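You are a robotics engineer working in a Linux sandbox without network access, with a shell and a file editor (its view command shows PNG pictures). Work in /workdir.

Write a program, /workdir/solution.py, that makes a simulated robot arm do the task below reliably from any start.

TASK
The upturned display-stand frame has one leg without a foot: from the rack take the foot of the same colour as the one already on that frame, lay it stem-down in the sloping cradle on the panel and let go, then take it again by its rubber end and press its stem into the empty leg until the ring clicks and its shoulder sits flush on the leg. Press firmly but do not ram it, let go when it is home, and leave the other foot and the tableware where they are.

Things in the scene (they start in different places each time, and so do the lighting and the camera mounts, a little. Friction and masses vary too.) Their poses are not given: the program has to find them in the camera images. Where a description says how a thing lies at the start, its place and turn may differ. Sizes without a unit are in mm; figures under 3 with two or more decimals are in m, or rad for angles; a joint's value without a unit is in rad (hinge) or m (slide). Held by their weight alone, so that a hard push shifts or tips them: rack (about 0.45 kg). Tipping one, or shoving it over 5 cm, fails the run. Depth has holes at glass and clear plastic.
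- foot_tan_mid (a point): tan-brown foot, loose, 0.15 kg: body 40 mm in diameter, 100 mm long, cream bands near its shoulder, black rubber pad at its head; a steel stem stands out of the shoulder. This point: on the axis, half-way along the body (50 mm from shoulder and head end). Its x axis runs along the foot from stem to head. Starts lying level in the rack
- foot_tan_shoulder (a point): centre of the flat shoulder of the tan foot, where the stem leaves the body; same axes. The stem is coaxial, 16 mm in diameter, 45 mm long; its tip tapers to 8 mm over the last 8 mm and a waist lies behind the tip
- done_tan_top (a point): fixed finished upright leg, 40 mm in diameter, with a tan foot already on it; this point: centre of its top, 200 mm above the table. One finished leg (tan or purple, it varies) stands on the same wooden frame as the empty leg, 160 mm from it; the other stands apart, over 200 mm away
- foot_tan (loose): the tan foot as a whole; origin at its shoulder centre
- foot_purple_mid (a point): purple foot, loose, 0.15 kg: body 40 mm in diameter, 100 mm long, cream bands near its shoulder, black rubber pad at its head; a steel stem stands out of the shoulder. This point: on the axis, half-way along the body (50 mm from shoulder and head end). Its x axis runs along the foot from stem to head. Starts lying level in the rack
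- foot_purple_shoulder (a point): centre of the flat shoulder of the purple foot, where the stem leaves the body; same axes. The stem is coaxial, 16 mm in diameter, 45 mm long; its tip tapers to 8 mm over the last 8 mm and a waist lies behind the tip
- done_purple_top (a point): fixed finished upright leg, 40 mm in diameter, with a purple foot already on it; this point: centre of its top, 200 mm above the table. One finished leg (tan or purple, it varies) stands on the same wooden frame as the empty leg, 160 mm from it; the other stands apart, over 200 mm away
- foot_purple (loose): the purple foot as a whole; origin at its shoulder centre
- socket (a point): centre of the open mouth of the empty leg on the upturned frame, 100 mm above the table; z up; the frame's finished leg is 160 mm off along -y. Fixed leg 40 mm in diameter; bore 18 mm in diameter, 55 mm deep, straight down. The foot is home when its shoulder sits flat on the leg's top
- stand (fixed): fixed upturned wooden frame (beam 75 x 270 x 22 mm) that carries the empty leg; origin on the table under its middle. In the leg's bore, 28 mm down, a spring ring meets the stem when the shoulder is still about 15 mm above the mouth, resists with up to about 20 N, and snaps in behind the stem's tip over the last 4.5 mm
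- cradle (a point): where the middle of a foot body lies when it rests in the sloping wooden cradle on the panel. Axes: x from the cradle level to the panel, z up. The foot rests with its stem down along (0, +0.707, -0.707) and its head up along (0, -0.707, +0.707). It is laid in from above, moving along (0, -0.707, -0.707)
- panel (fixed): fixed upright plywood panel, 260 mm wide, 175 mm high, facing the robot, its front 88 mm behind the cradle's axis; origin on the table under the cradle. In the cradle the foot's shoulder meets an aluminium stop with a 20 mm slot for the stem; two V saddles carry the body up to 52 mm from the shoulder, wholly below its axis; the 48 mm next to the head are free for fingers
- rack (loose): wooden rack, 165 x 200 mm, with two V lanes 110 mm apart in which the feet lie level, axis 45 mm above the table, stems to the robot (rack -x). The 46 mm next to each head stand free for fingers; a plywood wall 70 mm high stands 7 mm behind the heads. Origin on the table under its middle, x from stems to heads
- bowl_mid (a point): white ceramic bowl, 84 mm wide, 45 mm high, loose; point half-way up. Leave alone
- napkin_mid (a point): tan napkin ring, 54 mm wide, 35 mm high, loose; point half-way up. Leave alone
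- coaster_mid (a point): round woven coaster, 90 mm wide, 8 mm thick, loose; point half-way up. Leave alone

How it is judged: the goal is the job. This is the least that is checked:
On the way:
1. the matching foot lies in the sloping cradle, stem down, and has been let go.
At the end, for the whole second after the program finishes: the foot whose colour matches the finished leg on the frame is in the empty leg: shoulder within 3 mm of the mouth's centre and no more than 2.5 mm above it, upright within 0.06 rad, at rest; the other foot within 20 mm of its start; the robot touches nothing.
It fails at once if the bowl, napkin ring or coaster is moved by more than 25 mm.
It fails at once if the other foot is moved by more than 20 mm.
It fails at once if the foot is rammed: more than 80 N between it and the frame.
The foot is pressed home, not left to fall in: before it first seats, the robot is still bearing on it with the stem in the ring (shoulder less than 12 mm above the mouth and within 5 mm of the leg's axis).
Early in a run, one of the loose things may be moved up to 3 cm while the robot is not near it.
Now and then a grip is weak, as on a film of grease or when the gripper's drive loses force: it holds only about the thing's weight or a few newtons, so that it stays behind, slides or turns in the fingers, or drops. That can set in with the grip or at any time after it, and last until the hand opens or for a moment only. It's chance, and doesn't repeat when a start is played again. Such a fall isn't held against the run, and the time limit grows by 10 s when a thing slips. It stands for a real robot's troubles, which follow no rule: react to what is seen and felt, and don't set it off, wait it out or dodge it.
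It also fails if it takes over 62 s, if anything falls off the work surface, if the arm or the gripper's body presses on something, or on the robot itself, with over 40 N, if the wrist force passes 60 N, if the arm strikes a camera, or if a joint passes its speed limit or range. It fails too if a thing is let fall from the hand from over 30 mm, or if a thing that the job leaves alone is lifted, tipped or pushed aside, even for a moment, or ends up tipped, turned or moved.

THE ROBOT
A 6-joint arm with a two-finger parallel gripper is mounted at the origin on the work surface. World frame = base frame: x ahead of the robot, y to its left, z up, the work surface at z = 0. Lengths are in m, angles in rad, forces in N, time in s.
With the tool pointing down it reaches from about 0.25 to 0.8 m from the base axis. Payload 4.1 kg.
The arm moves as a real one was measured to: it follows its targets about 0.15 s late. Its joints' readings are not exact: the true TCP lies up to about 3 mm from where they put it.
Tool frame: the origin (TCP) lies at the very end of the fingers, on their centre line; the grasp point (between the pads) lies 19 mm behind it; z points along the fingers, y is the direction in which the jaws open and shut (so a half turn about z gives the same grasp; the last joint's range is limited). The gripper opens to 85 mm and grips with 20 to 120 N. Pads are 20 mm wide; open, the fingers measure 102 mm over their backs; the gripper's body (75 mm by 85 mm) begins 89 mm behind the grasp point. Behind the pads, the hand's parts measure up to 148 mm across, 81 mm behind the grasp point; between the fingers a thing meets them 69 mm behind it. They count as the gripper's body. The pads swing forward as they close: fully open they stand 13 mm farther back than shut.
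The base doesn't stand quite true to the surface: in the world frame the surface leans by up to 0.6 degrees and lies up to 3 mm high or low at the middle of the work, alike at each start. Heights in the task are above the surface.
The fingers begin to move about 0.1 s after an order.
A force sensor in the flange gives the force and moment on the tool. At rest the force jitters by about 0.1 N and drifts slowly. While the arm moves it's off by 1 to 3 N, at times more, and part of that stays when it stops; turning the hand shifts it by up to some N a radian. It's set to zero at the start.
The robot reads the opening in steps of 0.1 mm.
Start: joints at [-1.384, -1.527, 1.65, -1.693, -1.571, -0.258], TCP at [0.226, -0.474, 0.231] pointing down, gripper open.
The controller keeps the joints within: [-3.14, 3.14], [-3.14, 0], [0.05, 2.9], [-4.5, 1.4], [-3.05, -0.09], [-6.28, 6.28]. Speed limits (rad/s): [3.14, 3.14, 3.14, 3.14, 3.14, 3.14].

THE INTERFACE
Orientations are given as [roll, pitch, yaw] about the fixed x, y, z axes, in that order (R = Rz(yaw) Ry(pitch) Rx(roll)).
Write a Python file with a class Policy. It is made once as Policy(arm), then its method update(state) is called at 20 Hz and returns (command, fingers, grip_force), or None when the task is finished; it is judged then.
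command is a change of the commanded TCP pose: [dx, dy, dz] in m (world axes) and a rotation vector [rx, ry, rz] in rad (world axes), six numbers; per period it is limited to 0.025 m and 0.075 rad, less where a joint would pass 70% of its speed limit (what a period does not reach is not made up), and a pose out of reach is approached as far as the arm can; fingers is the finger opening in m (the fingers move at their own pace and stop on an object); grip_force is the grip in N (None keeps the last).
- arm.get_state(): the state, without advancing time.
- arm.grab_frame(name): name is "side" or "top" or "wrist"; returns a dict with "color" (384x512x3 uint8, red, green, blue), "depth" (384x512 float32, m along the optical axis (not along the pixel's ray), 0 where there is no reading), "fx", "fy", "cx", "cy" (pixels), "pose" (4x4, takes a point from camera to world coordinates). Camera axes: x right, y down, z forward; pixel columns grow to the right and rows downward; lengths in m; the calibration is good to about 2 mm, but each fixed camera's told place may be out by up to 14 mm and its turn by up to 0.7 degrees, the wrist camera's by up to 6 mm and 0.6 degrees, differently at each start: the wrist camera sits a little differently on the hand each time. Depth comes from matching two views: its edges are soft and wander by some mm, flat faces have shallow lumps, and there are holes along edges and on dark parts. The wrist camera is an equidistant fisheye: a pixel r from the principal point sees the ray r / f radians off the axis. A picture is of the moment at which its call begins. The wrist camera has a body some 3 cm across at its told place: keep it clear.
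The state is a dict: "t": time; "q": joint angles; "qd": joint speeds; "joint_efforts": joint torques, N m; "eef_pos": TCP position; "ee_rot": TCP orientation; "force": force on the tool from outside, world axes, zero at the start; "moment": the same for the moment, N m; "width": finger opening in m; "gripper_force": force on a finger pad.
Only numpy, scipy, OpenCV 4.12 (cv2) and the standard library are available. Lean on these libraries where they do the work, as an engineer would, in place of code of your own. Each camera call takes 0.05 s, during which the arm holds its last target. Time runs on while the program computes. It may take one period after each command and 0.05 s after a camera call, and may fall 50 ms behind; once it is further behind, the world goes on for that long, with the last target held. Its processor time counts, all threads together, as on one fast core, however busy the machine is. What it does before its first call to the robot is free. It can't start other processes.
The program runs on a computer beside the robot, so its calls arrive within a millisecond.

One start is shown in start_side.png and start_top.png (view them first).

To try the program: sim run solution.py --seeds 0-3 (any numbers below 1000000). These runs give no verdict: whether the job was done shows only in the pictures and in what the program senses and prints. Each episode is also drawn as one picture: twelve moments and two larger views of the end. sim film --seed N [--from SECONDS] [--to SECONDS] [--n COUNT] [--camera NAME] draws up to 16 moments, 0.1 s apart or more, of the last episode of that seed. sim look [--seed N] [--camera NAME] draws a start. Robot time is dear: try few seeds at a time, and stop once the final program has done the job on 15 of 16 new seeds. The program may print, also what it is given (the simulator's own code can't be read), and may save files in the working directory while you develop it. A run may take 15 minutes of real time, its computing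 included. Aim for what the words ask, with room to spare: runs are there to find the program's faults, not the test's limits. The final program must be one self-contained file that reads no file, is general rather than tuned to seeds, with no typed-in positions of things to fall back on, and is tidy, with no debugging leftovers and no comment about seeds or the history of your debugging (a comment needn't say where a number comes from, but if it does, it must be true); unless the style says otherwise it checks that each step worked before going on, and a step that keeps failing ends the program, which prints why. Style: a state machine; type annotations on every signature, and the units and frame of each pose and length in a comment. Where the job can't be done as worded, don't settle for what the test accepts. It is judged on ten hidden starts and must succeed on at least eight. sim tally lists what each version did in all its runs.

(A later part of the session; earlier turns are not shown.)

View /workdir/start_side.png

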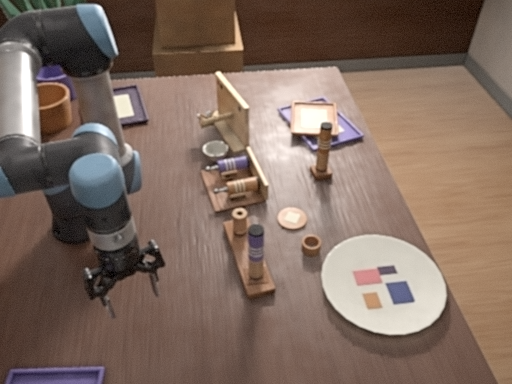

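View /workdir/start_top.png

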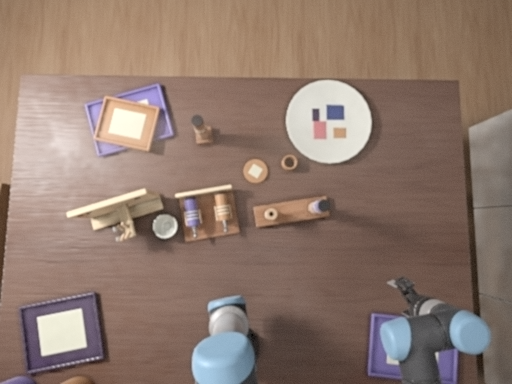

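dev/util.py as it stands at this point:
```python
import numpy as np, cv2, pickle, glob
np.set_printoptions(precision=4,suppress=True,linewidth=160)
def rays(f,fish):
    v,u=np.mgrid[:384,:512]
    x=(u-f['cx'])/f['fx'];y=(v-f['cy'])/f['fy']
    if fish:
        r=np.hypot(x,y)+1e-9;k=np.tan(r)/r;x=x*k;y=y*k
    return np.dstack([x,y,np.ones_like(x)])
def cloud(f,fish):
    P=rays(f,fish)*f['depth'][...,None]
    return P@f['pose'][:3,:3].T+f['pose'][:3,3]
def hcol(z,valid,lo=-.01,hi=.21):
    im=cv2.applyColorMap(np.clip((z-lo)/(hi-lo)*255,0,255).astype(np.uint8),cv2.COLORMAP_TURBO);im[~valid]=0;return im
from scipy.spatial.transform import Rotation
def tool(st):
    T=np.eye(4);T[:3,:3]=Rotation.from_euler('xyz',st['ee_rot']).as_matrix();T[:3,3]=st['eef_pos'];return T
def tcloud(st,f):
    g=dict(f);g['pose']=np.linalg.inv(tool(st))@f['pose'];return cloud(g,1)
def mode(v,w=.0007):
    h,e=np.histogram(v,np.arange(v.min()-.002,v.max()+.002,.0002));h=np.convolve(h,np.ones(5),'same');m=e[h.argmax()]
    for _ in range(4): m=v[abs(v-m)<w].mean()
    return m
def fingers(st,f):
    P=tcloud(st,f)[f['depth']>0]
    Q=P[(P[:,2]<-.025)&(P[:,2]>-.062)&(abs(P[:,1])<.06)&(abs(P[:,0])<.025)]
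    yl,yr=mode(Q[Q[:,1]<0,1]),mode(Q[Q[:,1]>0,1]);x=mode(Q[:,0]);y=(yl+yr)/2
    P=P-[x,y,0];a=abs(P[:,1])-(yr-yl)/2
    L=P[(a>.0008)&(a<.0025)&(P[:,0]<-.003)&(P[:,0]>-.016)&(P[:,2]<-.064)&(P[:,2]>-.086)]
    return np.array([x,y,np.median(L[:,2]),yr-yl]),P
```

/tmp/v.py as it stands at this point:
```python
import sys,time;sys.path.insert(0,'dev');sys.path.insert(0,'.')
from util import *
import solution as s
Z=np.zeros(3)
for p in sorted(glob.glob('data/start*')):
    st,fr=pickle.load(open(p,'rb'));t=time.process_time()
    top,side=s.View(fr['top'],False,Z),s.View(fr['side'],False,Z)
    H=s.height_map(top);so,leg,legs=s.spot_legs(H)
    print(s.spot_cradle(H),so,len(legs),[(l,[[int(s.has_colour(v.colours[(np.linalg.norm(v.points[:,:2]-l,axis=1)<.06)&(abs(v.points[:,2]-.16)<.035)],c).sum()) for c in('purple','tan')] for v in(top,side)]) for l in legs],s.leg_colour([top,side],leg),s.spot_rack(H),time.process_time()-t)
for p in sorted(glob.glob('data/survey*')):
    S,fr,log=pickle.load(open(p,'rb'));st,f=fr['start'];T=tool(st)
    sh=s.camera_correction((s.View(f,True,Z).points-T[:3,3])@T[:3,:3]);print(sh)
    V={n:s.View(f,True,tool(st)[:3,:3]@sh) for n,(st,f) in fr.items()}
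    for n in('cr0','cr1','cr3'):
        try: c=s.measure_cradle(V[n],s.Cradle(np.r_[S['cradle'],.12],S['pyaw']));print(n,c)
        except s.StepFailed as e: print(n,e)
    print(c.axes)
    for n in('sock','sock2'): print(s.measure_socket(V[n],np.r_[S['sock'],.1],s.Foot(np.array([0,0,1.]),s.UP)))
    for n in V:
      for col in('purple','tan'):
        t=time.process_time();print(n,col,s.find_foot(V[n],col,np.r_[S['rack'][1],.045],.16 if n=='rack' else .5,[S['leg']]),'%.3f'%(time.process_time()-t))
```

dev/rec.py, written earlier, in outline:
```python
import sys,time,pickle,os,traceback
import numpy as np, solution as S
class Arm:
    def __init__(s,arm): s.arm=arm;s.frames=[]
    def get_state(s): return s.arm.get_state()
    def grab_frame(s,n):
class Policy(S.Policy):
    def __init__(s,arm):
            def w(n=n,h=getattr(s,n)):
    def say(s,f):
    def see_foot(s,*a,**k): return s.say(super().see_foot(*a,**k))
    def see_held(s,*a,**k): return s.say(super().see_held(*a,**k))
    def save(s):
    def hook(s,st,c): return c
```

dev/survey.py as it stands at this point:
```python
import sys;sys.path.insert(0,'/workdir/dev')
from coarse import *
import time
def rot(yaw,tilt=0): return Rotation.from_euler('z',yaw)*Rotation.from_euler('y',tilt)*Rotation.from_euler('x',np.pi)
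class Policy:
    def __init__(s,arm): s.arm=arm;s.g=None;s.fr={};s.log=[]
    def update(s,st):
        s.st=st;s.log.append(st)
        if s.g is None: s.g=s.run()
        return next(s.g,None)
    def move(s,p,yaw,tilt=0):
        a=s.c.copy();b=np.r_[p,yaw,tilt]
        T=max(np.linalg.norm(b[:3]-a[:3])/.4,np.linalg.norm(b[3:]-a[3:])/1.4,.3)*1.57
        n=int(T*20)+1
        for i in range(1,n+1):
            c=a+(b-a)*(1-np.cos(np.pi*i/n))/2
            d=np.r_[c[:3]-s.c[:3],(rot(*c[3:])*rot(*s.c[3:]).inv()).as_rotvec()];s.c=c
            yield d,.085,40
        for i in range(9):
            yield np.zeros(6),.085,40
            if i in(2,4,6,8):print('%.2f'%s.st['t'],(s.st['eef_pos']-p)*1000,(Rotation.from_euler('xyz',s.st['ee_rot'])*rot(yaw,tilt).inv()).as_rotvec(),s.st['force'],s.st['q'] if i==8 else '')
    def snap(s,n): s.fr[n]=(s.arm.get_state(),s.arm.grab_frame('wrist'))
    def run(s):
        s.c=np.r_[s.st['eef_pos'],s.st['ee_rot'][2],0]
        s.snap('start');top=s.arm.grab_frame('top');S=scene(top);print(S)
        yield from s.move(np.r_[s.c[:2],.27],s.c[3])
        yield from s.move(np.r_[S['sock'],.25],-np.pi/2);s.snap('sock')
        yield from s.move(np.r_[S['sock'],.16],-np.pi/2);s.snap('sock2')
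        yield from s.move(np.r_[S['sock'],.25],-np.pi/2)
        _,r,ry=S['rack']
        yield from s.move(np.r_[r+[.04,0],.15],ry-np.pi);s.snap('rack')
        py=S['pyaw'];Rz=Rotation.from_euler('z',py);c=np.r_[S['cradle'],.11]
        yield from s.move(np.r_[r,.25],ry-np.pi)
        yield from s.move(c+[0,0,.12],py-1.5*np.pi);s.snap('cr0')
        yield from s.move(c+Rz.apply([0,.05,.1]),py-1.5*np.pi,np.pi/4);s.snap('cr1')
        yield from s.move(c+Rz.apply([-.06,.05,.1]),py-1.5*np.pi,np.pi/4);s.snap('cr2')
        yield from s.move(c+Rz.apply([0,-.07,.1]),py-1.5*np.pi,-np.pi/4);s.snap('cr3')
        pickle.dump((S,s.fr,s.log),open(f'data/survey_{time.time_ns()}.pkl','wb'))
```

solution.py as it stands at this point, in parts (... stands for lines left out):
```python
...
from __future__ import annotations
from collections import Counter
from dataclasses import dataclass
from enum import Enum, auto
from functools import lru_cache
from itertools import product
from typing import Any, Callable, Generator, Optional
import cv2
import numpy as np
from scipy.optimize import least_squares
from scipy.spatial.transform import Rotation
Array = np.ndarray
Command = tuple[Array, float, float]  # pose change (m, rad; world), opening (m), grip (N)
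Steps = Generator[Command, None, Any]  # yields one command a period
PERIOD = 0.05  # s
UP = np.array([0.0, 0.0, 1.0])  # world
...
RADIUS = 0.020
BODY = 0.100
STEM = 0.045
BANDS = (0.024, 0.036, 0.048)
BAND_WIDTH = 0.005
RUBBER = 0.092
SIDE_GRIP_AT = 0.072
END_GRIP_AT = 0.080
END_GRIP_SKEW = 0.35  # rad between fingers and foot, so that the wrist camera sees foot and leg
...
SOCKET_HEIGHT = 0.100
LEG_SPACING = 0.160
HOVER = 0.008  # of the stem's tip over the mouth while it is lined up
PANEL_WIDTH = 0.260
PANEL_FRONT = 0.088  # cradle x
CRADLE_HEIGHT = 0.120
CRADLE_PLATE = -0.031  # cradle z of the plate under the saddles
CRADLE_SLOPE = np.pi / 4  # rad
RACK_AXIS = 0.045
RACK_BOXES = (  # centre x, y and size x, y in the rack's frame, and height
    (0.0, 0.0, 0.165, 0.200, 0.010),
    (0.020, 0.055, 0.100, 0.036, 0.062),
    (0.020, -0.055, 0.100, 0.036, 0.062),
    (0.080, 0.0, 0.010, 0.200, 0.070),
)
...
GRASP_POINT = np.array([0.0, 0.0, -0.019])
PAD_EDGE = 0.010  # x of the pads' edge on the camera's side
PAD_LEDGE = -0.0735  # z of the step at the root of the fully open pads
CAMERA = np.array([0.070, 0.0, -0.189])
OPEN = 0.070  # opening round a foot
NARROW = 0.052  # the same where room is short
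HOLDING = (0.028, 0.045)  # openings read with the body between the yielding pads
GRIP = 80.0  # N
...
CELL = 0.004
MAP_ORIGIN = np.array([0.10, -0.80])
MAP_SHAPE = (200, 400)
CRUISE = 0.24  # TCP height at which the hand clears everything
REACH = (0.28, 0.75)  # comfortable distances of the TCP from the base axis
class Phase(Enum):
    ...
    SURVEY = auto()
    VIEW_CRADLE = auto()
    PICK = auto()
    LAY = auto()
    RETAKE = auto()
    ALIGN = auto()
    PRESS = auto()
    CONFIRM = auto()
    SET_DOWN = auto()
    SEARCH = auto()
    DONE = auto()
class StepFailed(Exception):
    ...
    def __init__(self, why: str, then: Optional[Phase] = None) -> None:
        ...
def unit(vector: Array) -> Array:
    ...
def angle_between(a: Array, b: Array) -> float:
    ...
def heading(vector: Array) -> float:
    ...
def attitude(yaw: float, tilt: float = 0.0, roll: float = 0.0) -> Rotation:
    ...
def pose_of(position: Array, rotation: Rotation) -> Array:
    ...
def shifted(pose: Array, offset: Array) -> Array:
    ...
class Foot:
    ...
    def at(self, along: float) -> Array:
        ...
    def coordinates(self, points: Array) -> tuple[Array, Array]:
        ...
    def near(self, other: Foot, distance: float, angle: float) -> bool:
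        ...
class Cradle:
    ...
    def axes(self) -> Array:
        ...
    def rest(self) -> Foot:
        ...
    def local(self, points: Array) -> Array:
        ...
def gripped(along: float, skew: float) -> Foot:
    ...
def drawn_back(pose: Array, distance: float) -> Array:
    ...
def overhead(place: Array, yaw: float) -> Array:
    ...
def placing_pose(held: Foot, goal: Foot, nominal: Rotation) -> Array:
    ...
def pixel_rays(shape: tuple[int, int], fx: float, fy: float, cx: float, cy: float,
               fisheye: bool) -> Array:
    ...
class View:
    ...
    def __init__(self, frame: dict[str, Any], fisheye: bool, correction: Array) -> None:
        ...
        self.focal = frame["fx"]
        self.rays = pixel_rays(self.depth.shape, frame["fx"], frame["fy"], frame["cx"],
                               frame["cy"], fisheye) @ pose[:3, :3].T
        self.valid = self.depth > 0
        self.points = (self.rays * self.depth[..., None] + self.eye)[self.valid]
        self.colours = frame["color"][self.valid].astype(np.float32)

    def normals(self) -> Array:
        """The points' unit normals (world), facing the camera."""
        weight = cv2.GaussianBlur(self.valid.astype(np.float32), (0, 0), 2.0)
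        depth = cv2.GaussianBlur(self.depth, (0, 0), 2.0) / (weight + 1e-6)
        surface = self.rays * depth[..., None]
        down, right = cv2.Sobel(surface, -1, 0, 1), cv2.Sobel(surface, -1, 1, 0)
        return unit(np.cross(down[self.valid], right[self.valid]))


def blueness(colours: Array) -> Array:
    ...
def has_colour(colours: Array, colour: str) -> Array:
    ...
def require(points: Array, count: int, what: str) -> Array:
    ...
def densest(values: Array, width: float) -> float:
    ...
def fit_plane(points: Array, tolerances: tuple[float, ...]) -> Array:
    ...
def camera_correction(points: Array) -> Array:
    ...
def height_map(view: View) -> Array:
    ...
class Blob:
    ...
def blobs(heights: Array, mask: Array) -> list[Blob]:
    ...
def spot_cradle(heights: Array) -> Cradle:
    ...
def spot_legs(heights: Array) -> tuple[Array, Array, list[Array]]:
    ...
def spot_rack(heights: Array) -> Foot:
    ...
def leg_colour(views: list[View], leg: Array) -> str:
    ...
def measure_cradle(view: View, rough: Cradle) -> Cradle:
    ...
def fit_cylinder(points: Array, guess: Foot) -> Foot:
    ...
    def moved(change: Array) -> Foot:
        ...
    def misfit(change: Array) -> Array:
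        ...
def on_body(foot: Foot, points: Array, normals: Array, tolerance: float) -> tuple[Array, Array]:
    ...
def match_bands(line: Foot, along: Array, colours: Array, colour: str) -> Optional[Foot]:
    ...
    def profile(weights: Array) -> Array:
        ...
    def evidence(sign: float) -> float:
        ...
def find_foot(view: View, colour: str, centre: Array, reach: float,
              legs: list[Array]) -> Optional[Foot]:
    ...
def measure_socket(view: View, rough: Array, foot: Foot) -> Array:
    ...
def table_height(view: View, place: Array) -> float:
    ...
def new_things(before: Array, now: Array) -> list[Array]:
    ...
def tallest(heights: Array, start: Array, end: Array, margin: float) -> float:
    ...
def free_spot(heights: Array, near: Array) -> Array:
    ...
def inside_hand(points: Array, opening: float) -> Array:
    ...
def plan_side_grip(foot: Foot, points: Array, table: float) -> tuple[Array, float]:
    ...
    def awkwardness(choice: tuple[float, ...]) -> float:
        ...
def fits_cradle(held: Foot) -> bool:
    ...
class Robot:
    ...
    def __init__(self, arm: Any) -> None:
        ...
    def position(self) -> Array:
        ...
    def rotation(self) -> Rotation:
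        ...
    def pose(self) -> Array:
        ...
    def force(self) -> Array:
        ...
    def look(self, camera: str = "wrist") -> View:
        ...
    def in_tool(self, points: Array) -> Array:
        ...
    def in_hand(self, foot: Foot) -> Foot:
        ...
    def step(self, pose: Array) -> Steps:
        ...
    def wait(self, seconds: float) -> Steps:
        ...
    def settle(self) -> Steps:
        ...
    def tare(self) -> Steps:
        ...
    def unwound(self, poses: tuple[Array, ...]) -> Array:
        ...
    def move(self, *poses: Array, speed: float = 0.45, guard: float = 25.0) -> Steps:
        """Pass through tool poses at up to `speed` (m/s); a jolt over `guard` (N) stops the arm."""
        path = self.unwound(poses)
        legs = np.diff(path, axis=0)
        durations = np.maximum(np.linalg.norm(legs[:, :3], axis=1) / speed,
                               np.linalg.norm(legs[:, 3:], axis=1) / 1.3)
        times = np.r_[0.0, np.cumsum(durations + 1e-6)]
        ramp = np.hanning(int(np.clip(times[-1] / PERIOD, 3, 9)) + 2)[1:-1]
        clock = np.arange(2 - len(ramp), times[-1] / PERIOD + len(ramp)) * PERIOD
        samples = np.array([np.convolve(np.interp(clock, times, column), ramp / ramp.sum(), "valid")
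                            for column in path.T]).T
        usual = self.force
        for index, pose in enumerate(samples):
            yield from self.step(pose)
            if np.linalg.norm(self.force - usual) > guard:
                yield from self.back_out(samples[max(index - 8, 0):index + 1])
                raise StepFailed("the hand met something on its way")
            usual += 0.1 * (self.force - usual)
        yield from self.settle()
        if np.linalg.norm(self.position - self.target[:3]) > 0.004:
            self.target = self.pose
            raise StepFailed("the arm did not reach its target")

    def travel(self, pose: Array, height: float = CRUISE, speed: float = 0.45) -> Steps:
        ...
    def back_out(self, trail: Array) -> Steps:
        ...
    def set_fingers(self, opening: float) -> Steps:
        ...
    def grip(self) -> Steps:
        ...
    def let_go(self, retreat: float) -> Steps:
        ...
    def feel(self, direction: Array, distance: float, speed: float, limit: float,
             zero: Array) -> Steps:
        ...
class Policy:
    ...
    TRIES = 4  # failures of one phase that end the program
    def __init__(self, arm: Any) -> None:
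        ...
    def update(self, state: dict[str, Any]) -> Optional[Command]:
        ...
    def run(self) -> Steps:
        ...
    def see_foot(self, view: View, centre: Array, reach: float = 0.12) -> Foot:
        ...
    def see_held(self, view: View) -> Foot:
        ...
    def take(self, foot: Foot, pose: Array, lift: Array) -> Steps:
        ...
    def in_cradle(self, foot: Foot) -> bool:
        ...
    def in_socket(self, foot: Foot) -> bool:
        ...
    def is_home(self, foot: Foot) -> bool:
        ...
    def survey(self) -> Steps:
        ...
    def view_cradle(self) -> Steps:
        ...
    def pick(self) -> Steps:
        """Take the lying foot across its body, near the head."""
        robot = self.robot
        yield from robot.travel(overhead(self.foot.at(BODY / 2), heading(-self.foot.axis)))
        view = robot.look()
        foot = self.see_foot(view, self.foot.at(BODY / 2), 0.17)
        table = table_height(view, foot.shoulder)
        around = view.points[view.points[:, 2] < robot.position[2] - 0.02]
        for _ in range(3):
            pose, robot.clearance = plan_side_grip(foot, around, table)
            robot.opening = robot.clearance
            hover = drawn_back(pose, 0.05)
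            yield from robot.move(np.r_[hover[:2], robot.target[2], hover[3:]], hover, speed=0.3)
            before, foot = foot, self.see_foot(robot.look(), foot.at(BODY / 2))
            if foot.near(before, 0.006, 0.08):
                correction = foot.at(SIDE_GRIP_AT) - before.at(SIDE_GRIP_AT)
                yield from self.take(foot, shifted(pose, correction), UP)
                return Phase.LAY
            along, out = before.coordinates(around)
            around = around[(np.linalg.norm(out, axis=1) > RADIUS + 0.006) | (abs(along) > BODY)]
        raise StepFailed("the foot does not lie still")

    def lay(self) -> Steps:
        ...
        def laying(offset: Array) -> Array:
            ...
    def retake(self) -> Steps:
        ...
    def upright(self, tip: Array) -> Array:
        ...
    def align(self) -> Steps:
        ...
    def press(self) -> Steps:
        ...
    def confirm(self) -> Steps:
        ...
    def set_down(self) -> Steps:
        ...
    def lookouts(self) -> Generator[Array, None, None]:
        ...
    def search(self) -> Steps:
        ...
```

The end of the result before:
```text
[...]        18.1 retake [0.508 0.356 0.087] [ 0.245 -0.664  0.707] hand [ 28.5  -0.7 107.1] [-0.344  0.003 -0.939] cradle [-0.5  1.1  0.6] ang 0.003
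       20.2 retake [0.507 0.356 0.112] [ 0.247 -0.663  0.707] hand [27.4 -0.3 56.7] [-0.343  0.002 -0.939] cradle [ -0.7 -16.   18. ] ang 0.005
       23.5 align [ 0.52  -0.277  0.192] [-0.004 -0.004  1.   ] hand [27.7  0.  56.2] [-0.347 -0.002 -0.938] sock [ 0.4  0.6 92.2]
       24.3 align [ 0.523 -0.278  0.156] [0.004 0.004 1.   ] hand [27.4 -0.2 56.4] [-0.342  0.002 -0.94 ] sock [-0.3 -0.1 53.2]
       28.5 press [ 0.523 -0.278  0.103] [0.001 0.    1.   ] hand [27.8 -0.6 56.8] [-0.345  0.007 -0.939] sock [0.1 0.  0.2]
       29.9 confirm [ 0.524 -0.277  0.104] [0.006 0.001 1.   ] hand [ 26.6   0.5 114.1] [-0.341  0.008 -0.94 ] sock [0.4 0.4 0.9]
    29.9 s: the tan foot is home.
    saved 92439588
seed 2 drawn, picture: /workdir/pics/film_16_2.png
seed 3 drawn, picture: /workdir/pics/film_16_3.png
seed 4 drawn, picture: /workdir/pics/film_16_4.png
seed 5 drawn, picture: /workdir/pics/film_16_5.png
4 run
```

```bash
cd /workdir; cat > /tmp/v.py <<'E'
import sys,time;sys.path.insert(0,'dev');sys.path.insert(0,'.')
from util import *
import solution as s
for tag in('92439588','92439489','92439785','92439546'):
    D=pickle.load(open(f'data/run_{tag}.pkl','rb'))
    n,st,f=D['frames'][4];v=s.View(f,True,tool(st)[:3,:3]@D['shift'])
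    foot=s.find_foot(v,D['colour'],st['eef_pos']*[1,1,.2],.17,D['legs']);table=s.table_height(v,foot.shoulder)
    P=v.points[v.points[:,2]<.22];al,out=foot.coordinates(P)
    own=(np.linalg.norm(out,axis=1)<.026)&(al>-.055)&(al<.105);P=P[~own&(P[:,2]>table+.005)]
    R=s.attitude(s.heading(-foot.axis));Q=R.inv().apply(P-(foot.at(.072)-R.apply(s.GRASP_POINT)));m=s.inside_hand(Q,.07);print(m.sum(),Q[m][::4]*1000)
    L=D['log'];qd=np.array([l[1]['qd'] for l in L]);t=np.array([l[1]['t'] for l in L])
    print(abs(qd).max(0),t[abs(qd).argmax(0)],'min q3',min(l[1]['q'][2] for l in L))
    if tag=='92439588':
        for l in L:
            if 10<l[1]['t']<12.3: print('%.2f'%l[1]['t'],l[1]['q'].round(2),l[1]['qd'].round(2),((l[2][:3]-l[1]['eef_pos'])*1000).round(1))
E
python3 /tmp/v.py
```

```text
26 [[  -4.7215  -19.7489    1.5102]
 [   9.2289   -2.7526 -186.8002]
 [   7.4747    1.4274 -184.2628]
 [  -9.9222    3.2671 -149.0671]
 [ -13.417    21.1627 -186.3722]
 [ -11.8198   -6.6161 -191.1253]
 [ -37.9901    5.0322 -139.9425]]
[1.1901 0.8384 1.2227 2.1413 1.5206 2.1713] [10.3833 10.6833 11.0333 11.0333 10.4833 10.8333] min q3 1.209096
10.03 [-0.19 -1.81  2.06 -2.21 -1.49 -3.35] [ 0.62 -0.15  0.15 -0.58 -0.5   1.37] [ 2.8 36.1  9.6]
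10.08 [-0.16 -1.82  2.07 -2.25 -1.52 -3.27] [ 0.78 -0.08  0.24 -0.77 -0.68  1.58] [ 3.1 38.2  6.5]
10.13 [-0.12 -1.82  2.08 -2.29 -1.56 -3.19] [ 0.91  0.02  0.25 -0.87 -0.86  1.72] [ 3.3 39.5  4.9]
10.18 [-0.07 -1.82  2.1  -2.33 -1.6  -3.1 ] [ 1.01  0.12  0.22 -0.88 -1.02  1.8 ] [ 3.4 40.2  4.2]
10.23 [-0.02 -1.81  2.11 -2.38 -1.66 -3.01] [ 1.09  0.23  0.15 -0.83 -1.17  1.85] [ 3.5 40.6  3.9]
10.28 [ 0.04 -1.79  2.11 -2.42 -1.72 -2.92] [ 1.15  0.34  0.07 -0.73 -1.3   1.87] [ 3.5 40.9  3.8]
10.33 [ 0.1  -1.77  2.11 -2.45 -1.79 -2.82] [ 1.18  0.44 -0.03 -0.59 -1.4   1.88] [ 3.6 41.2  3.8]
10.38 [ 0.16 -1.75  2.11 -2.47 -1.86 -2.73] [ 1.19  0.54 -0.14 -0.42 -1.47  1.89] [ 3.6 41.4  3.9]
10.43 [ 0.22 -1.72  2.1  -2.49 -1.94 -2.63] [ 1.17  0.62 -0.25 -0.21 -1.51  1.9 ] [ 3.7 41.6  3.9]
10.48 [ 0.27 -1.69  2.08 -2.5  -2.01 -2.54] [ 1.14  0.7  -0.36  0.01 -1.52  1.92] [ 3.7 41.7  4. ]
10.53 [ 0.33 -1.65  2.06 -2.49 -2.09 -2.44] [ 1.08  0.75 -0.48  0.27 -1.5   1.96] [ 3.8 41.9  4.1]
10.58 [ 0.38 -1.61  2.03 -2.47 -2.16 -2.34] [ 1.02  0.8  -0.6   0.55 -1.46  2.01] [ 4.  42.1  4.1]
10.63 [ 0.43 -1.57  2.   -2.43 -2.23 -2.24] [ 0.94  0.83 -0.71  0.85 -1.38  2.08] [ 4.1 42.2  4.3]
10.68 [ 0.48 -1.53  1.96 -2.38 -2.3  -2.13] [ 0.84  0.84 -0.81  1.14 -1.26  2.12] [ 4.3 42.3  4.4]
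10.73 [ 0.52 -1.49  1.92 -2.32 -2.36 -2.02] [ 0.73  0.83 -0.9   1.41 -1.12  2.15] [ 4.5 42.7  4.4]
10.78 [ 0.55 -1.45  1.87 -2.24 -2.41 -1.91] [ 0.63  0.81 -0.97  1.65 -0.96  2.17] [ 4.7 43.3  4.5]
10.83 [ 0.58 -1.41  1.82 -2.15 -2.45 -1.81] [ 0.54  0.8  -1.04  1.85 -0.81  2.17] [ 4.8 43.9  4.6]
10.88 [ 0.6  -1.37  1.77 -2.06 -2.49 -1.7 ] [ 0.45  0.79 -1.1   1.99 -0.65  2.15] [ 4.7 43.9  4.5]
10.93 [ 0.62 -1.33  1.71 -1.96 -2.52 -1.59] [ 0.38  0.78 -1.15  2.08 -0.51  2.1 ] [ 4.5 42.7  4.4]
10.98 [ 0.64 -1.29  1.66 -1.85 -2.54 -1.48] [ 0.32  0.78 -1.19  2.14 -0.38  2.04] [ 4.  40.1  4.3]
11.03 [ 0.66 -1.25  1.59 -1.74 -2.56 -1.38] [ 0.26  0.78 -1.22  2.14 -0.27  1.96] [ 3.4 36.   4. ]
11.08 [ 0.67 -1.21  1.53 -1.64 -2.57 -1.29] [ 0.21  0.74 -1.17  1.99 -0.18  1.77] [ 2.7 30.7  3.7]
11.13 [ 0.68 -1.18  1.48 -1.55 -2.58 -1.21] [ 0.16  0.63 -1.    1.67 -0.1   1.44] [ 2.  25.3  3.3]
11.18 [ 0.68 -1.15  1.44 -1.47 -2.58 -1.15] [ 0.11  0.48 -0.76  1.24 -0.06  1.05] [ 1.5 20.9  3. ]
11.23 [ 0.69 -1.13  1.4  -1.42 -2.58 -1.1 ] [ 0.07  0.32 -0.51  0.82 -0.03  0.7 ] [ 1.3 17.7  2.7]
11.28 [ 0.69 -1.12  1.38 -1.39 -2.58 -1.07] [ 0.04  0.19 -0.31  0.5  -0.01  0.42] [ 1.1 15.8  2.5]
11.33 [ 0.69 -1.11  1.37 -1.37 -2.58 -1.06] [ 0.02  0.1  -0.17  0.28 -0.01  0.24] [ 1.1 14.8  2.2]
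11.38 [ 0.69 -1.1   1.37 -1.36 -2.58 -1.05] [ 0.01  0.06 -0.09  0.15 -0.    0.13] [ 1.2 14.2  2. ]
11.43 [ 0.69 -1.1   1.36 -1.35 -2.59 -1.04] [ 0.01  0.03 -0.05  0.08 -0.    0.07] [ 1.2 14.   1.9]
11.48 [ 0.69 -1.1   1.36 -1.35 -2.59 -1.04] [ 0.    0.01 -0.03  0.04 -0.    0.04] [ 1.2 13.9  1.8]
11.53 [ 0.69 -1.1   1.36 -1.35 -2.59 -1.04] [ 0.    0.01 -0.01  0.02 -0.    0.02] [ 1.2 13.8  1.8]
11.58 [ 0.69 -1.1   1.36 -1.35 -2.59 -1.04] [-0.    0.   -0.01  0.01 -0.    0.01] [ 1.3 13.8  1.7]
11.63 [ 0.69 -1.1   1.36 -1.35 -2.59 -1.04] [ 0.    0.   -0.    0.01 -0.    0.01] [0.2 2.2 0.3]
11.68 [ 0.69 -1.1   1.36 -1.35 -2.59 -1.04] [ 0.    0.01 -0.03  0.04 -0.    0.04] [0.7 7.7 0.9]
11.73 [ 0.7  -1.1   1.35 -1.34 -2.59 -1.03] [ 0.02  0.12 -0.2   0.32 -0.    0.27] [ 1.2 12.1  1.4]
11.78 [ 0.7  -1.09  1.34 -1.31 -2.59 -1.01] [ 0.06  0.33 -0.54  0.82  0.    0.7 ] [ 1.2 11.7  1.2]
11.83 [ 0.7  -1.07  1.3  -1.26 -2.58 -0.97] [ 0.07  0.46 -0.74  1.06  0.01  0.9 ] [0.9 8.5 0.8]
11.88 [ 0.7  -1.04  1.27 -1.21 -2.58 -0.92] [ 0.06  0.39 -0.62  0.87  0.02  0.73] [0.3 5.1 0.5]
11.93 [ 0.71 -1.03  1.24 -1.18 -2.58 -0.89] [ 0.04  0.25 -0.39  0.56  0.01  0.46] [-0.   2.8  0.5]
11.98 [ 0.71 -1.02  1.23 -1.16 -2.58 -0.88] [ 0.02  0.14 -0.22  0.32  0.01  0.27] [-0.1  1.4  0.5]
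12.03 [ 0.71 -1.01  1.22 -1.14 -2.58 -0.87] [ 0.01  0.08 -0.12  0.18  0.    0.15] [-0.1  0.7  0.3]
12.08 [ 0.71 -1.01  1.21 -1.14 -2.58 -0.86] [ 0.01  0.04 -0.06  0.1   0.    0.08] [-0.1  0.3  0.2]
12.13 [ 0.71 -1.01  1.21 -1.13 -2.58 -0.86] [ 0.    0.02 -0.03  0.05  0.    0.04] [-0.1  0.2  0.1]
12.18 [ 0.71 -1.01  1.21 -1.13 -2.58 -0.86] [ 0.    0.01 -0.02  0.03  0.    0.02] [-0.   0.1  0.1]
12.23 [ 0.71 -1.01  1.21 -1.13 -2.58 -0.85] [ 0.    0.   -0.01  0.01  0.    0.01] [-0.  0.  0.]
12.28 [ 0.71 -1.01  1.21 -1.13 -2.58 -0.85] [ 0.    0.   -0.01  0.01  0.    0.01] [-0.   0.1 -0.3]
26 [[  12.9044  -19.6005   -1.181 ]
 [  -3.1482  -19.8321   -0.7391]
 [  -5.7944    2.4117 -180.3554]
 [ -14.615     5.6574 -165.9962]
 [ -33.8344   13.7265 -125.2797]
 [ -23.8319    0.8053 -184.9594]
 [ -77.6582   20.8374 -181.5187]]
[0.845  0.6621 0.7264 1.0532 1.2991 1.8157] [ 2.025  10.7667 10.8167 10.8167 16.0667 10.7167] min q3 1.3295160000000001
19 [[   6.2841  -18.9691    0.3974]
 [   1.9933   24.5624   -0.4509]
 [  10.1081  -11.2414 -189.2593]
 [ -29.9543    7.1154 -104.4413]
 [ -10.3232   -9.8099 -186.8711]]
[0.9512 0.7762 0.9732 1.4544 1.2815 2.0996] [ 1.925 10.975 11.025 10.975 16.925 10.875] min q3 1.418664
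23 [[   1.2966   22.541    -3.9305]
 [  -0.5187   11.2985 -133.1875]
 [ -16.9667   37.4928 -125.8682]
 [ -18.6997   37.5385 -143.095 ]
 [  -3.474     1.2311 -190.3693]
 [ -53.2387    4.064  -187.4513]]
[0.9394 0.6688 0.7165 1.2887 1.2888 2.1484] [10.3833 10.6833 10.7333 10.7333 16.0833 10.6333] min q3 1.42146
```

```bash
cd /workdir; python3 - <<'E'
t=open('solution.py').read()
def rep(a,b):
    global t
    assert t.count(a)==1,a
    t=t.replace(a,b)
rep('''    def normals(self)''','''    def solid_points(self) -> Array:
        """The points (m, world) without those that trail off the edges of things."""
        jump = cv2.morphologyEx(self.depth, cv2.MORPH_GRADIENT, np.ones((3, 3)))
        return self.points[jump[self.valid] < 0.02 * self.depth[self.valid]]

    def normals(self)''')
rep("""        around = view.points[view.points[:, 2] < robot.position[2] - 0.02]
""","""        around = view.solid_points()
        around = around[around[:, 2] < robot.position[2] - 0.02]
""")
rep("""        durations = np.maximum(np.linalg.norm(legs[:, :3], axis=1) / speed,
                               np.linalg.norm(legs[:, 3:], axis=1) / 1.3)
""","""        swing = np.diff(np.arctan2(path[:, 1], path[:, 0]))
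        last_joint = abs(legs[:, 3] - swing) + abs(legs[:, 4])
        durations = np.max([np.linalg.norm(legs[:, :3], axis=1) / speed,
                            np.linalg.norm(legs[:, 3:], axis=1) / 1.3, last_joint / 1.8], axis=0)
""")
rep("""        if np.linalg.norm(self.position - self.target[:3]) > 0.004:
            self.target = self.pose
""","""        if (np.linalg.norm(self.position - self.target[:3]) > 0.004
                or (attitude(*self.target[3:]) * self.rotation.inv()).magnitude() > 0.03):
            self.target = self.pose
""")
open('solution.py','w').write(t)
E
cat > dev/fault.py <<'E'
"""Test rig: makes the fingers let the foot go, or hold it loosely, once per run."""
import sys;sys.path.insert(0,'/workdir/dev')
import rec, numpy as np, json, os
class Policy(rec.Policy):
    def __init__(s,arm):
        super().__init__(arm);s.on=None;s.over=False
        plan=json.load(open('/workdir/dev/plan.json'))
        for k,p in enumerate(plan):
            try: os.close(os.open(f'/workdir/data/lock{k}',os.O_CREAT|os.O_EXCL));break
            except FileExistsError: pass
        s.plan=p;print('FAULT',p)
    def hook(s,st,c):
        ph,dt,width,dur=s.plan
        if s.on is None and s.ph==ph and st['t']-s.t0>=dt and s.robot.holding: s.on=st['t'];print('   fault on at %.1f'%s.on)
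        if s.on is not None and not s.over:
            if st['t']-s.on>dur or c[1]>0: s.over=True
            else: return c[0],width,20.
        return c
E
cat > dev/f.sh <<'E'
rm -f data/lock*; echo "$2" > dev/plan.json; sim run dev/fault.py --seeds $1
E
sh dev/f.sh 6-9 '[["lay",1.2,0.045,0.3],["align",1.6,0.045,0.3],["lay",0.5,0.0395,99],["press",0.5,0.0395,99]]'
```

```text
seed 6: ran (48.75 s, 0.25 s of it while the program computed)
  peaks (forces smoothed over 0.04 s; joint_speed as a share of its limit): {'wrist_N': 25.96, 'joint_speed': 0.57}
  printed:
    FAULT ['align', 1.6, 0.045, 0.3]
       5.1 pick [0.405 0.094 0.048] [ 0.994  0.112 -0.01 ] hand [ 51.8  55.4 192. ] [-1.     0.013  0.01 ] 
       6.6 pick [0.405 0.095 0.049] [ 0.993  0.115 -0.004] hand [71.3  0.8 36.4] [-1.     0.003 -0.006] 
       8.8 pick [0.405 0.095 0.073] [ 0.994  0.112 -0.004] hand [ 72.6  -0.1 -11.7] [-1.    -0.    -0.006] 
       11.4 lay [0.485 0.227 0.21 ] [ 0.157 -0.691  0.706] hand [ 72.4  -0.1 -11.8] [-1.    -0.002 -0.004] cradle [ -0.1 -87.8  84.7] ang 0.002
       12.5 lay [0.48  0.247 0.112] [ 0.162 -0.689  0.707] hand [ 71.9  -0.2 -11.9] [-1.     0.002 -0.003] cradle [-0.  -3.6 30.1] ang 0.005
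       14.1 lay [0.486 0.229 0.091] [ 0.153 -0.693  0.705] hand [ 72.5   0.1 -12.1] [-1.    -0.001 -0.001] cradle [ 0.4 -2.4  1.8] ang 0.006
       16.9 retake [0.483 0.231 0.087] [ 0.167 -0.681  0.713] hand [ 28.7  -1.1 108. ] [-0.335  0.011 -0.942] cradle [-0.5  2.2  0.9] ang 0.014
       19.0 retake [0.483 0.231 0.112] [ 0.17  -0.684  0.71 ] hand [28.   0.  56.6] [-0.348  0.002 -0.938] cradle [ -0.4 -14.6  18.4] ang 0.014
       fault on at 20.6
       20.8 !! grip force fell to 0.0
    21.2 s, ALIGN: the foot slipped out of the hand
       24.8 pick [ 0.403 -0.075  0.023] [-0.578 -0.816  0.005] hand [ 51.6  -0.7 217.1] [-1.     0.006 -0.005] 
       26.2 pick [ 0.404 -0.074  0.023] [-0.572 -0.82   0.011] hand [73.3  0.3 36.8] [-1.     0.006 -0.006] 
       28.4 pick [ 0.404 -0.074  0.047] [-0.573 -0.819  0.017] hand [ 72.1  -0.4 -11.3] [-1.     0.006 -0.012] 
       30.7 lay [0.485 0.227 0.21 ] [ 0.157 -0.691  0.706] hand [ 72.4  -0.5 -11.3] [-1.     0.005 -0.011] cradle [ -0.3 -87.5  84.6] ang 0.002
       31.7 lay [0.48  0.247 0.112] [ 0.158 -0.689  0.707] hand [ 72.2  -0.5 -11.3] [-1.     0.006 -0.011] cradle [-0.1 -3.4 30.1] ang 0.001
       33.3 lay [0.486 0.228 0.092] [ 0.156 -0.694  0.703] hand [ 71.8  -0.3 -11.7] [-1.     0.004 -0.006] cradle [ 0.5 -3.3  1.8] ang 0.006
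       36.1 retake [0.484 0.231 0.088] [ 0.16  -0.686  0.71 ] hand [ 28.9  -0.6 107.6] [-0.34   0.004 -0.941] cradle [-0.4  1.8  0.9] ang 0.006
       38.2 retake [0.483 0.231 0.112] [ 0.165 -0.684  0.711] hand [27.7 -0.3 56.7] [-0.342  0.005 -0.94 ] cradle [ -0.5 -15.   18.4] ang 0.010
       41.0 align [ 0.491 -0.25   0.19 ] [-0.    -0.003  1.   ] hand [27.9 -0.4 56.4] [-0.344  0.004 -0.939] sock [-0.1  0.6 90.1]
       41.8 align [ 0.489 -0.247  0.156] [-0.003  0.002  1.   ] hand [27.7 -0.1 56.6] [-0.342  0.001 -0.94 ] sock [ 0.1 -0.1 52.9]
       45.9 press [ 0.49  -0.246  0.104] [ 0.002 -0.003  1.   ] hand [28.1 -0.4 56.3] [-0.348  0.007 -0.938] sock [ 0.4 -0.1  0.6]
       47.3 confirm [ 0.49  -0.247  0.104] [0.013 0.012 1.   ] hand [ 26.5   0.4 115.1] [-0.33   0.013 -0.944] sock [ 0.3 -0.5  0.4]
    47.3 s: the purple foot is home.
    saved 03764370
seed 7: ran (39.79 s, 0.49 s of it while the program computed)
  peaks (forces smoothed over 0.04 s; joint_speed as a share of its limit): {'wrist_N': 27.23, 'joint_speed': 0.61}
  printed:
    FAULT ['lay', 1.2, 0.045, 0.3]
       5.1 pick [0.444 0.083 0.047] [ 1.     0.018 -0.002] hand [ 53.7  57.  192.7] [-1.     0.018  0.002] 
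       6.7 pick [0.444 0.083 0.048] [ 1.     0.012 -0.   ] hand [72.5  0.  30.7] [-1.    -0.006 -0.002] 
       8.9 pick [0.444 0.083 0.072] [ 1.     0.013 -0.002] hand [ 71.7   0.2 -18. ] [-1.    -0.005 -0.001] 
       fault on at 10.1
       10.3 !! grip force fell to 0.0
    10.7 s, LAY: the foot slipped out of the hand
       15.0 pick [0.462 0.147 0.023] [ 0.998  0.057 -0.003] hand [ 51.7   0.7 217.2] [-1.     0.013  0.003] 
       16.4 pick [0.461 0.148 0.023] [0.998 0.057 0.   ] hand [72.6  0.3 42.2] [-1.    -0.    -0.004] 
       18.5 pick [0.461 0.147 0.046] [0.998 0.058 0.002] hand [72.3 -0.1 -6.6] [-1.     0.001 -0.005] 
       21.3 lay [0.521 0.4   0.21 ] [ 0.153 -0.692  0.706] hand [72.8 -0.2 -6.7] [-1.    -0.    -0.004] cradle [ -0.1 -87.2  84.7] ang 0.002
       22.3 lay [0.517 0.42  0.112] [ 0.155 -0.689  0.708] hand [72.  -0.1 -6.6] [-1.     0.001 -0.005] cradle [-0.  -3.9 30. ] ang 0.002
       24.0 lay [0.52  0.401 0.091] [ 0.157 -0.693  0.703] hand [72.1 -0.4 -7. ] [-1.     0.003  0.001] cradle [-0.4 -2.7  1.3] ang 0.006
       26.8 retake [0.52  0.403 0.086] [ 0.152 -0.682  0.716] hand [ 28.  -1. 108.] [-0.332  0.    -0.943] cradle [-1.   1.9  0.4] ang 0.012
       28.9 retake [0.519 0.404 0.111] [ 0.155 -0.685  0.712] hand [28.3 -0.  56.9] [-0.348  0.002 -0.938] cradle [ -1.  -14.5  18.1] ang 0.007
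       32.0 align [ 0.528 -0.198  0.195] [ 0.001 -0.     1.   ] hand [28.2 -0.2 56.1] [-0.348  0.002 -0.938] sock [-0.2  0.6 94.7]
       32.9 align [ 0.525 -0.196  0.156] [ 0.    -0.001  1.   ] hand [28.2 -0.1 56.2] [-0.349  0.002 -0.937] sock [-0.  0. 53.]
       37.0 press [ 0.525 -0.195  0.104] [-0.004 -0.     1.   ] hand [28.4 -0.2 55.8] [-0.352  0.002 -0.936] sock [0.7 0.1 1.1]
       38.4 confirm [ 0.525 -0.195  0.104] [0.016 0.013 1.   ] hand [ 27.3   0.6 114.4] [-0.334  0.016 -0.942] sock [ 0.4 -0.   0.9]
    38.4 s: the tan foot is home.
    saved 03738694
seed 8: ran (29.95 s, 0.1 s of it while the program computed)
  peaks (forces smoothed over 0.04 s; joint_speed as a share of its limit): {'wrist_N': 18.13, 'joint_speed': 0.56}
  printed:
    FAULT ['lay', 0.5, 0.0395, 99]
       5.0 pick [0.499 0.113 0.05 ] [ 0.998 -0.058 -0.012] hand [ 55.5  66.9 190.4] [-0.998 -0.057  0.012] 
       6.5 pick [0.499 0.113 0.049] [ 0.998 -0.058 -0.005] hand [71.5 -0.1 32.1] [-1.     0.    -0.007] 
       8.7 pick [0.499 0.113 0.072] [ 0.998 -0.058 -0.007] hand [ 72.2   0.1 -17.5] [-1.    -0.    -0.005] 
       fault on at 9.2
       9.3 !! grip force fell to 11.0
       11.4 lay [0.529 0.341 0.21 ] [ 0.054 -0.681  0.731] hand [ 72.    0.2 -15.9] [-0.999 -0.001 -0.039] cradle [  0.  -87.8  84.8] ang 0.034
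       12.5 lay [0.527 0.363 0.113] [ 0.056 -0.704  0.708] hand [ 72.    0.3 -15.9] [-0.999 -0.001 -0.04 ] cradle [-0.  -3.  29.9] ang 0.001
       14.2 lay [0.528 0.344 0.093] [ 0.06  -0.73   0.681] hand [ 72.3   0.1 -18.6] [-1.     0.001 -0.003] cradle [-0.1 -2.8  0.4] ang 0.037
       17.0 retake [0.528 0.345 0.087] [ 0.054 -0.697  0.715] hand [ 27.3  -0.2 108.2] [-0.332 -0.002 -0.943] cradle [-0.3  1.9 -0.3] ang 0.012
       19.1 retake [0.529 0.345 0.112] [ 0.051 -0.702  0.711] hand [27.8  0.4 56.2] [-0.349 -0.003 -0.937] cradle [ -0.2 -15.4  17.1] ang 0.007
       21.9 align [ 0.527 -0.156  0.191] [-0.007  0.029  1.   ] hand [25.6  0.7 58.6] [-0.321 -0.006 -0.947] sock [ 0.8 -2.6 90.9]
       22.6 align [ 0.525 -0.148  0.157] [ 0.004 -0.002  1.   ] hand [25.6  0.5 58.4] [-0.323 -0.003 -0.946] sock [-0.4  0.  53.3]
       27.1 press [ 0.525 -0.147  0.105] [ 0.001 -0.003  1.   ] hand [25.2  0.3 54.2] [-0.326 -0.002 -0.945] sock [0.  0.8 0.4]
       28.6 confirm [ 0.526 -0.148  0.104] [-0.002  0.01   1.   ] hand [ 24.2   0.8 113.7] [-0.313 -0.003 -0.95 ] sock [0.3 0.2 0.2]
    28.6 s: the tan foot is home.
    saved 03787982
seed 9: stopped at 33.24 s: the force at the wrist passed 60 N (33.24 s, 0.28 s of it while the program computed)
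  peaks (forces smoothed over 0.04 s; joint_speed as a share of its limit): {'wrist_N': 61.81, 'joint_speed': 0.61}
  printed:
    FAULT ['press', 0.5, 0.0395, 99]
       5.2 pick [ 0.416 -0.022  0.049] [ 0.994  0.111 -0.019] hand [ 72.4 -59.5 190.5] [-1.     0.012  0.019] 
       6.7 pick [ 0.416 -0.022  0.049] [ 0.994  0.11  -0.014] hand [71.4  0.2 31.5] [-1.    -0.001 -0.005] 
       8.9 pick [ 0.416 -0.022  0.073] [ 0.994  0.111 -0.014] hand [ 72.1   0.1 -17.7] [-1.    -0.    -0.005] 
       11.8 lay [0.458 0.418 0.211] [ 0.259 -0.659  0.706] hand [ 71.6   0.1 -17.8] [-1.    -0.    -0.003] cradle [ -0.1 -88.2  84.7] ang 0.001
    12.9 s, LAY: the foot has turned out of sight in the hand
       15.5 set_down [0.192 0.4   0.22 ] [ 0.74  -0.475 -0.477] hand [ 71.9   0.1 -17.8] [-1.     0.    -0.003] 
       20.3 pick [0.208 0.389 0.025] [ 0.846 -0.534 -0.006] hand [ 69.9  -0.3 215.1] [-1.     0.008  0.005] 
       21.7 pick [0.209 0.389 0.025] [ 0.841 -0.541 -0.007] hand [71.1  0.5 37.2] [-1.    -0.009  0.001] 
       23.8 pick [0.209 0.389 0.048] [ 0.845 -0.535 -0.005] hand [ 72.2   0.3 -11.9] [-1.    -0.002 -0.001] 
       26.0 lay [0.457 0.419 0.211] [ 0.258 -0.66   0.706] hand [ 72.2   0.3 -12. ] [-1.    -0.003  0.001] cradle [ -0.1 -87.6  84.7] ang 0.002
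       27.0 lay [0.45  0.438 0.112] [ 0.256 -0.658  0.708] hand [ 72.2   0.4 -11.9] [-1.    -0.005 -0.001] cradle [-0.1 -3.2 30. ] ang 0.002
    28.7 s, LAY: the foot has turned out of sight in the hand
       31.4 set_down [0.19  0.401 0.215] [ 0.738 -0.476 -0.479] hand [ 71.8   0.3 -11.9] [-1.    -0.002 -0.001] 
seed 6 drawn, picture: /workdir/pics/film_20_6.png
seed 7 drawn, picture: /workdir/pics/film_20_7.png
seed 8 drawn, picture: /workdir/pics/film_20_8.png
seed 9 drawn, picture: /workdir/pics/film_20_9.png
4 run
```

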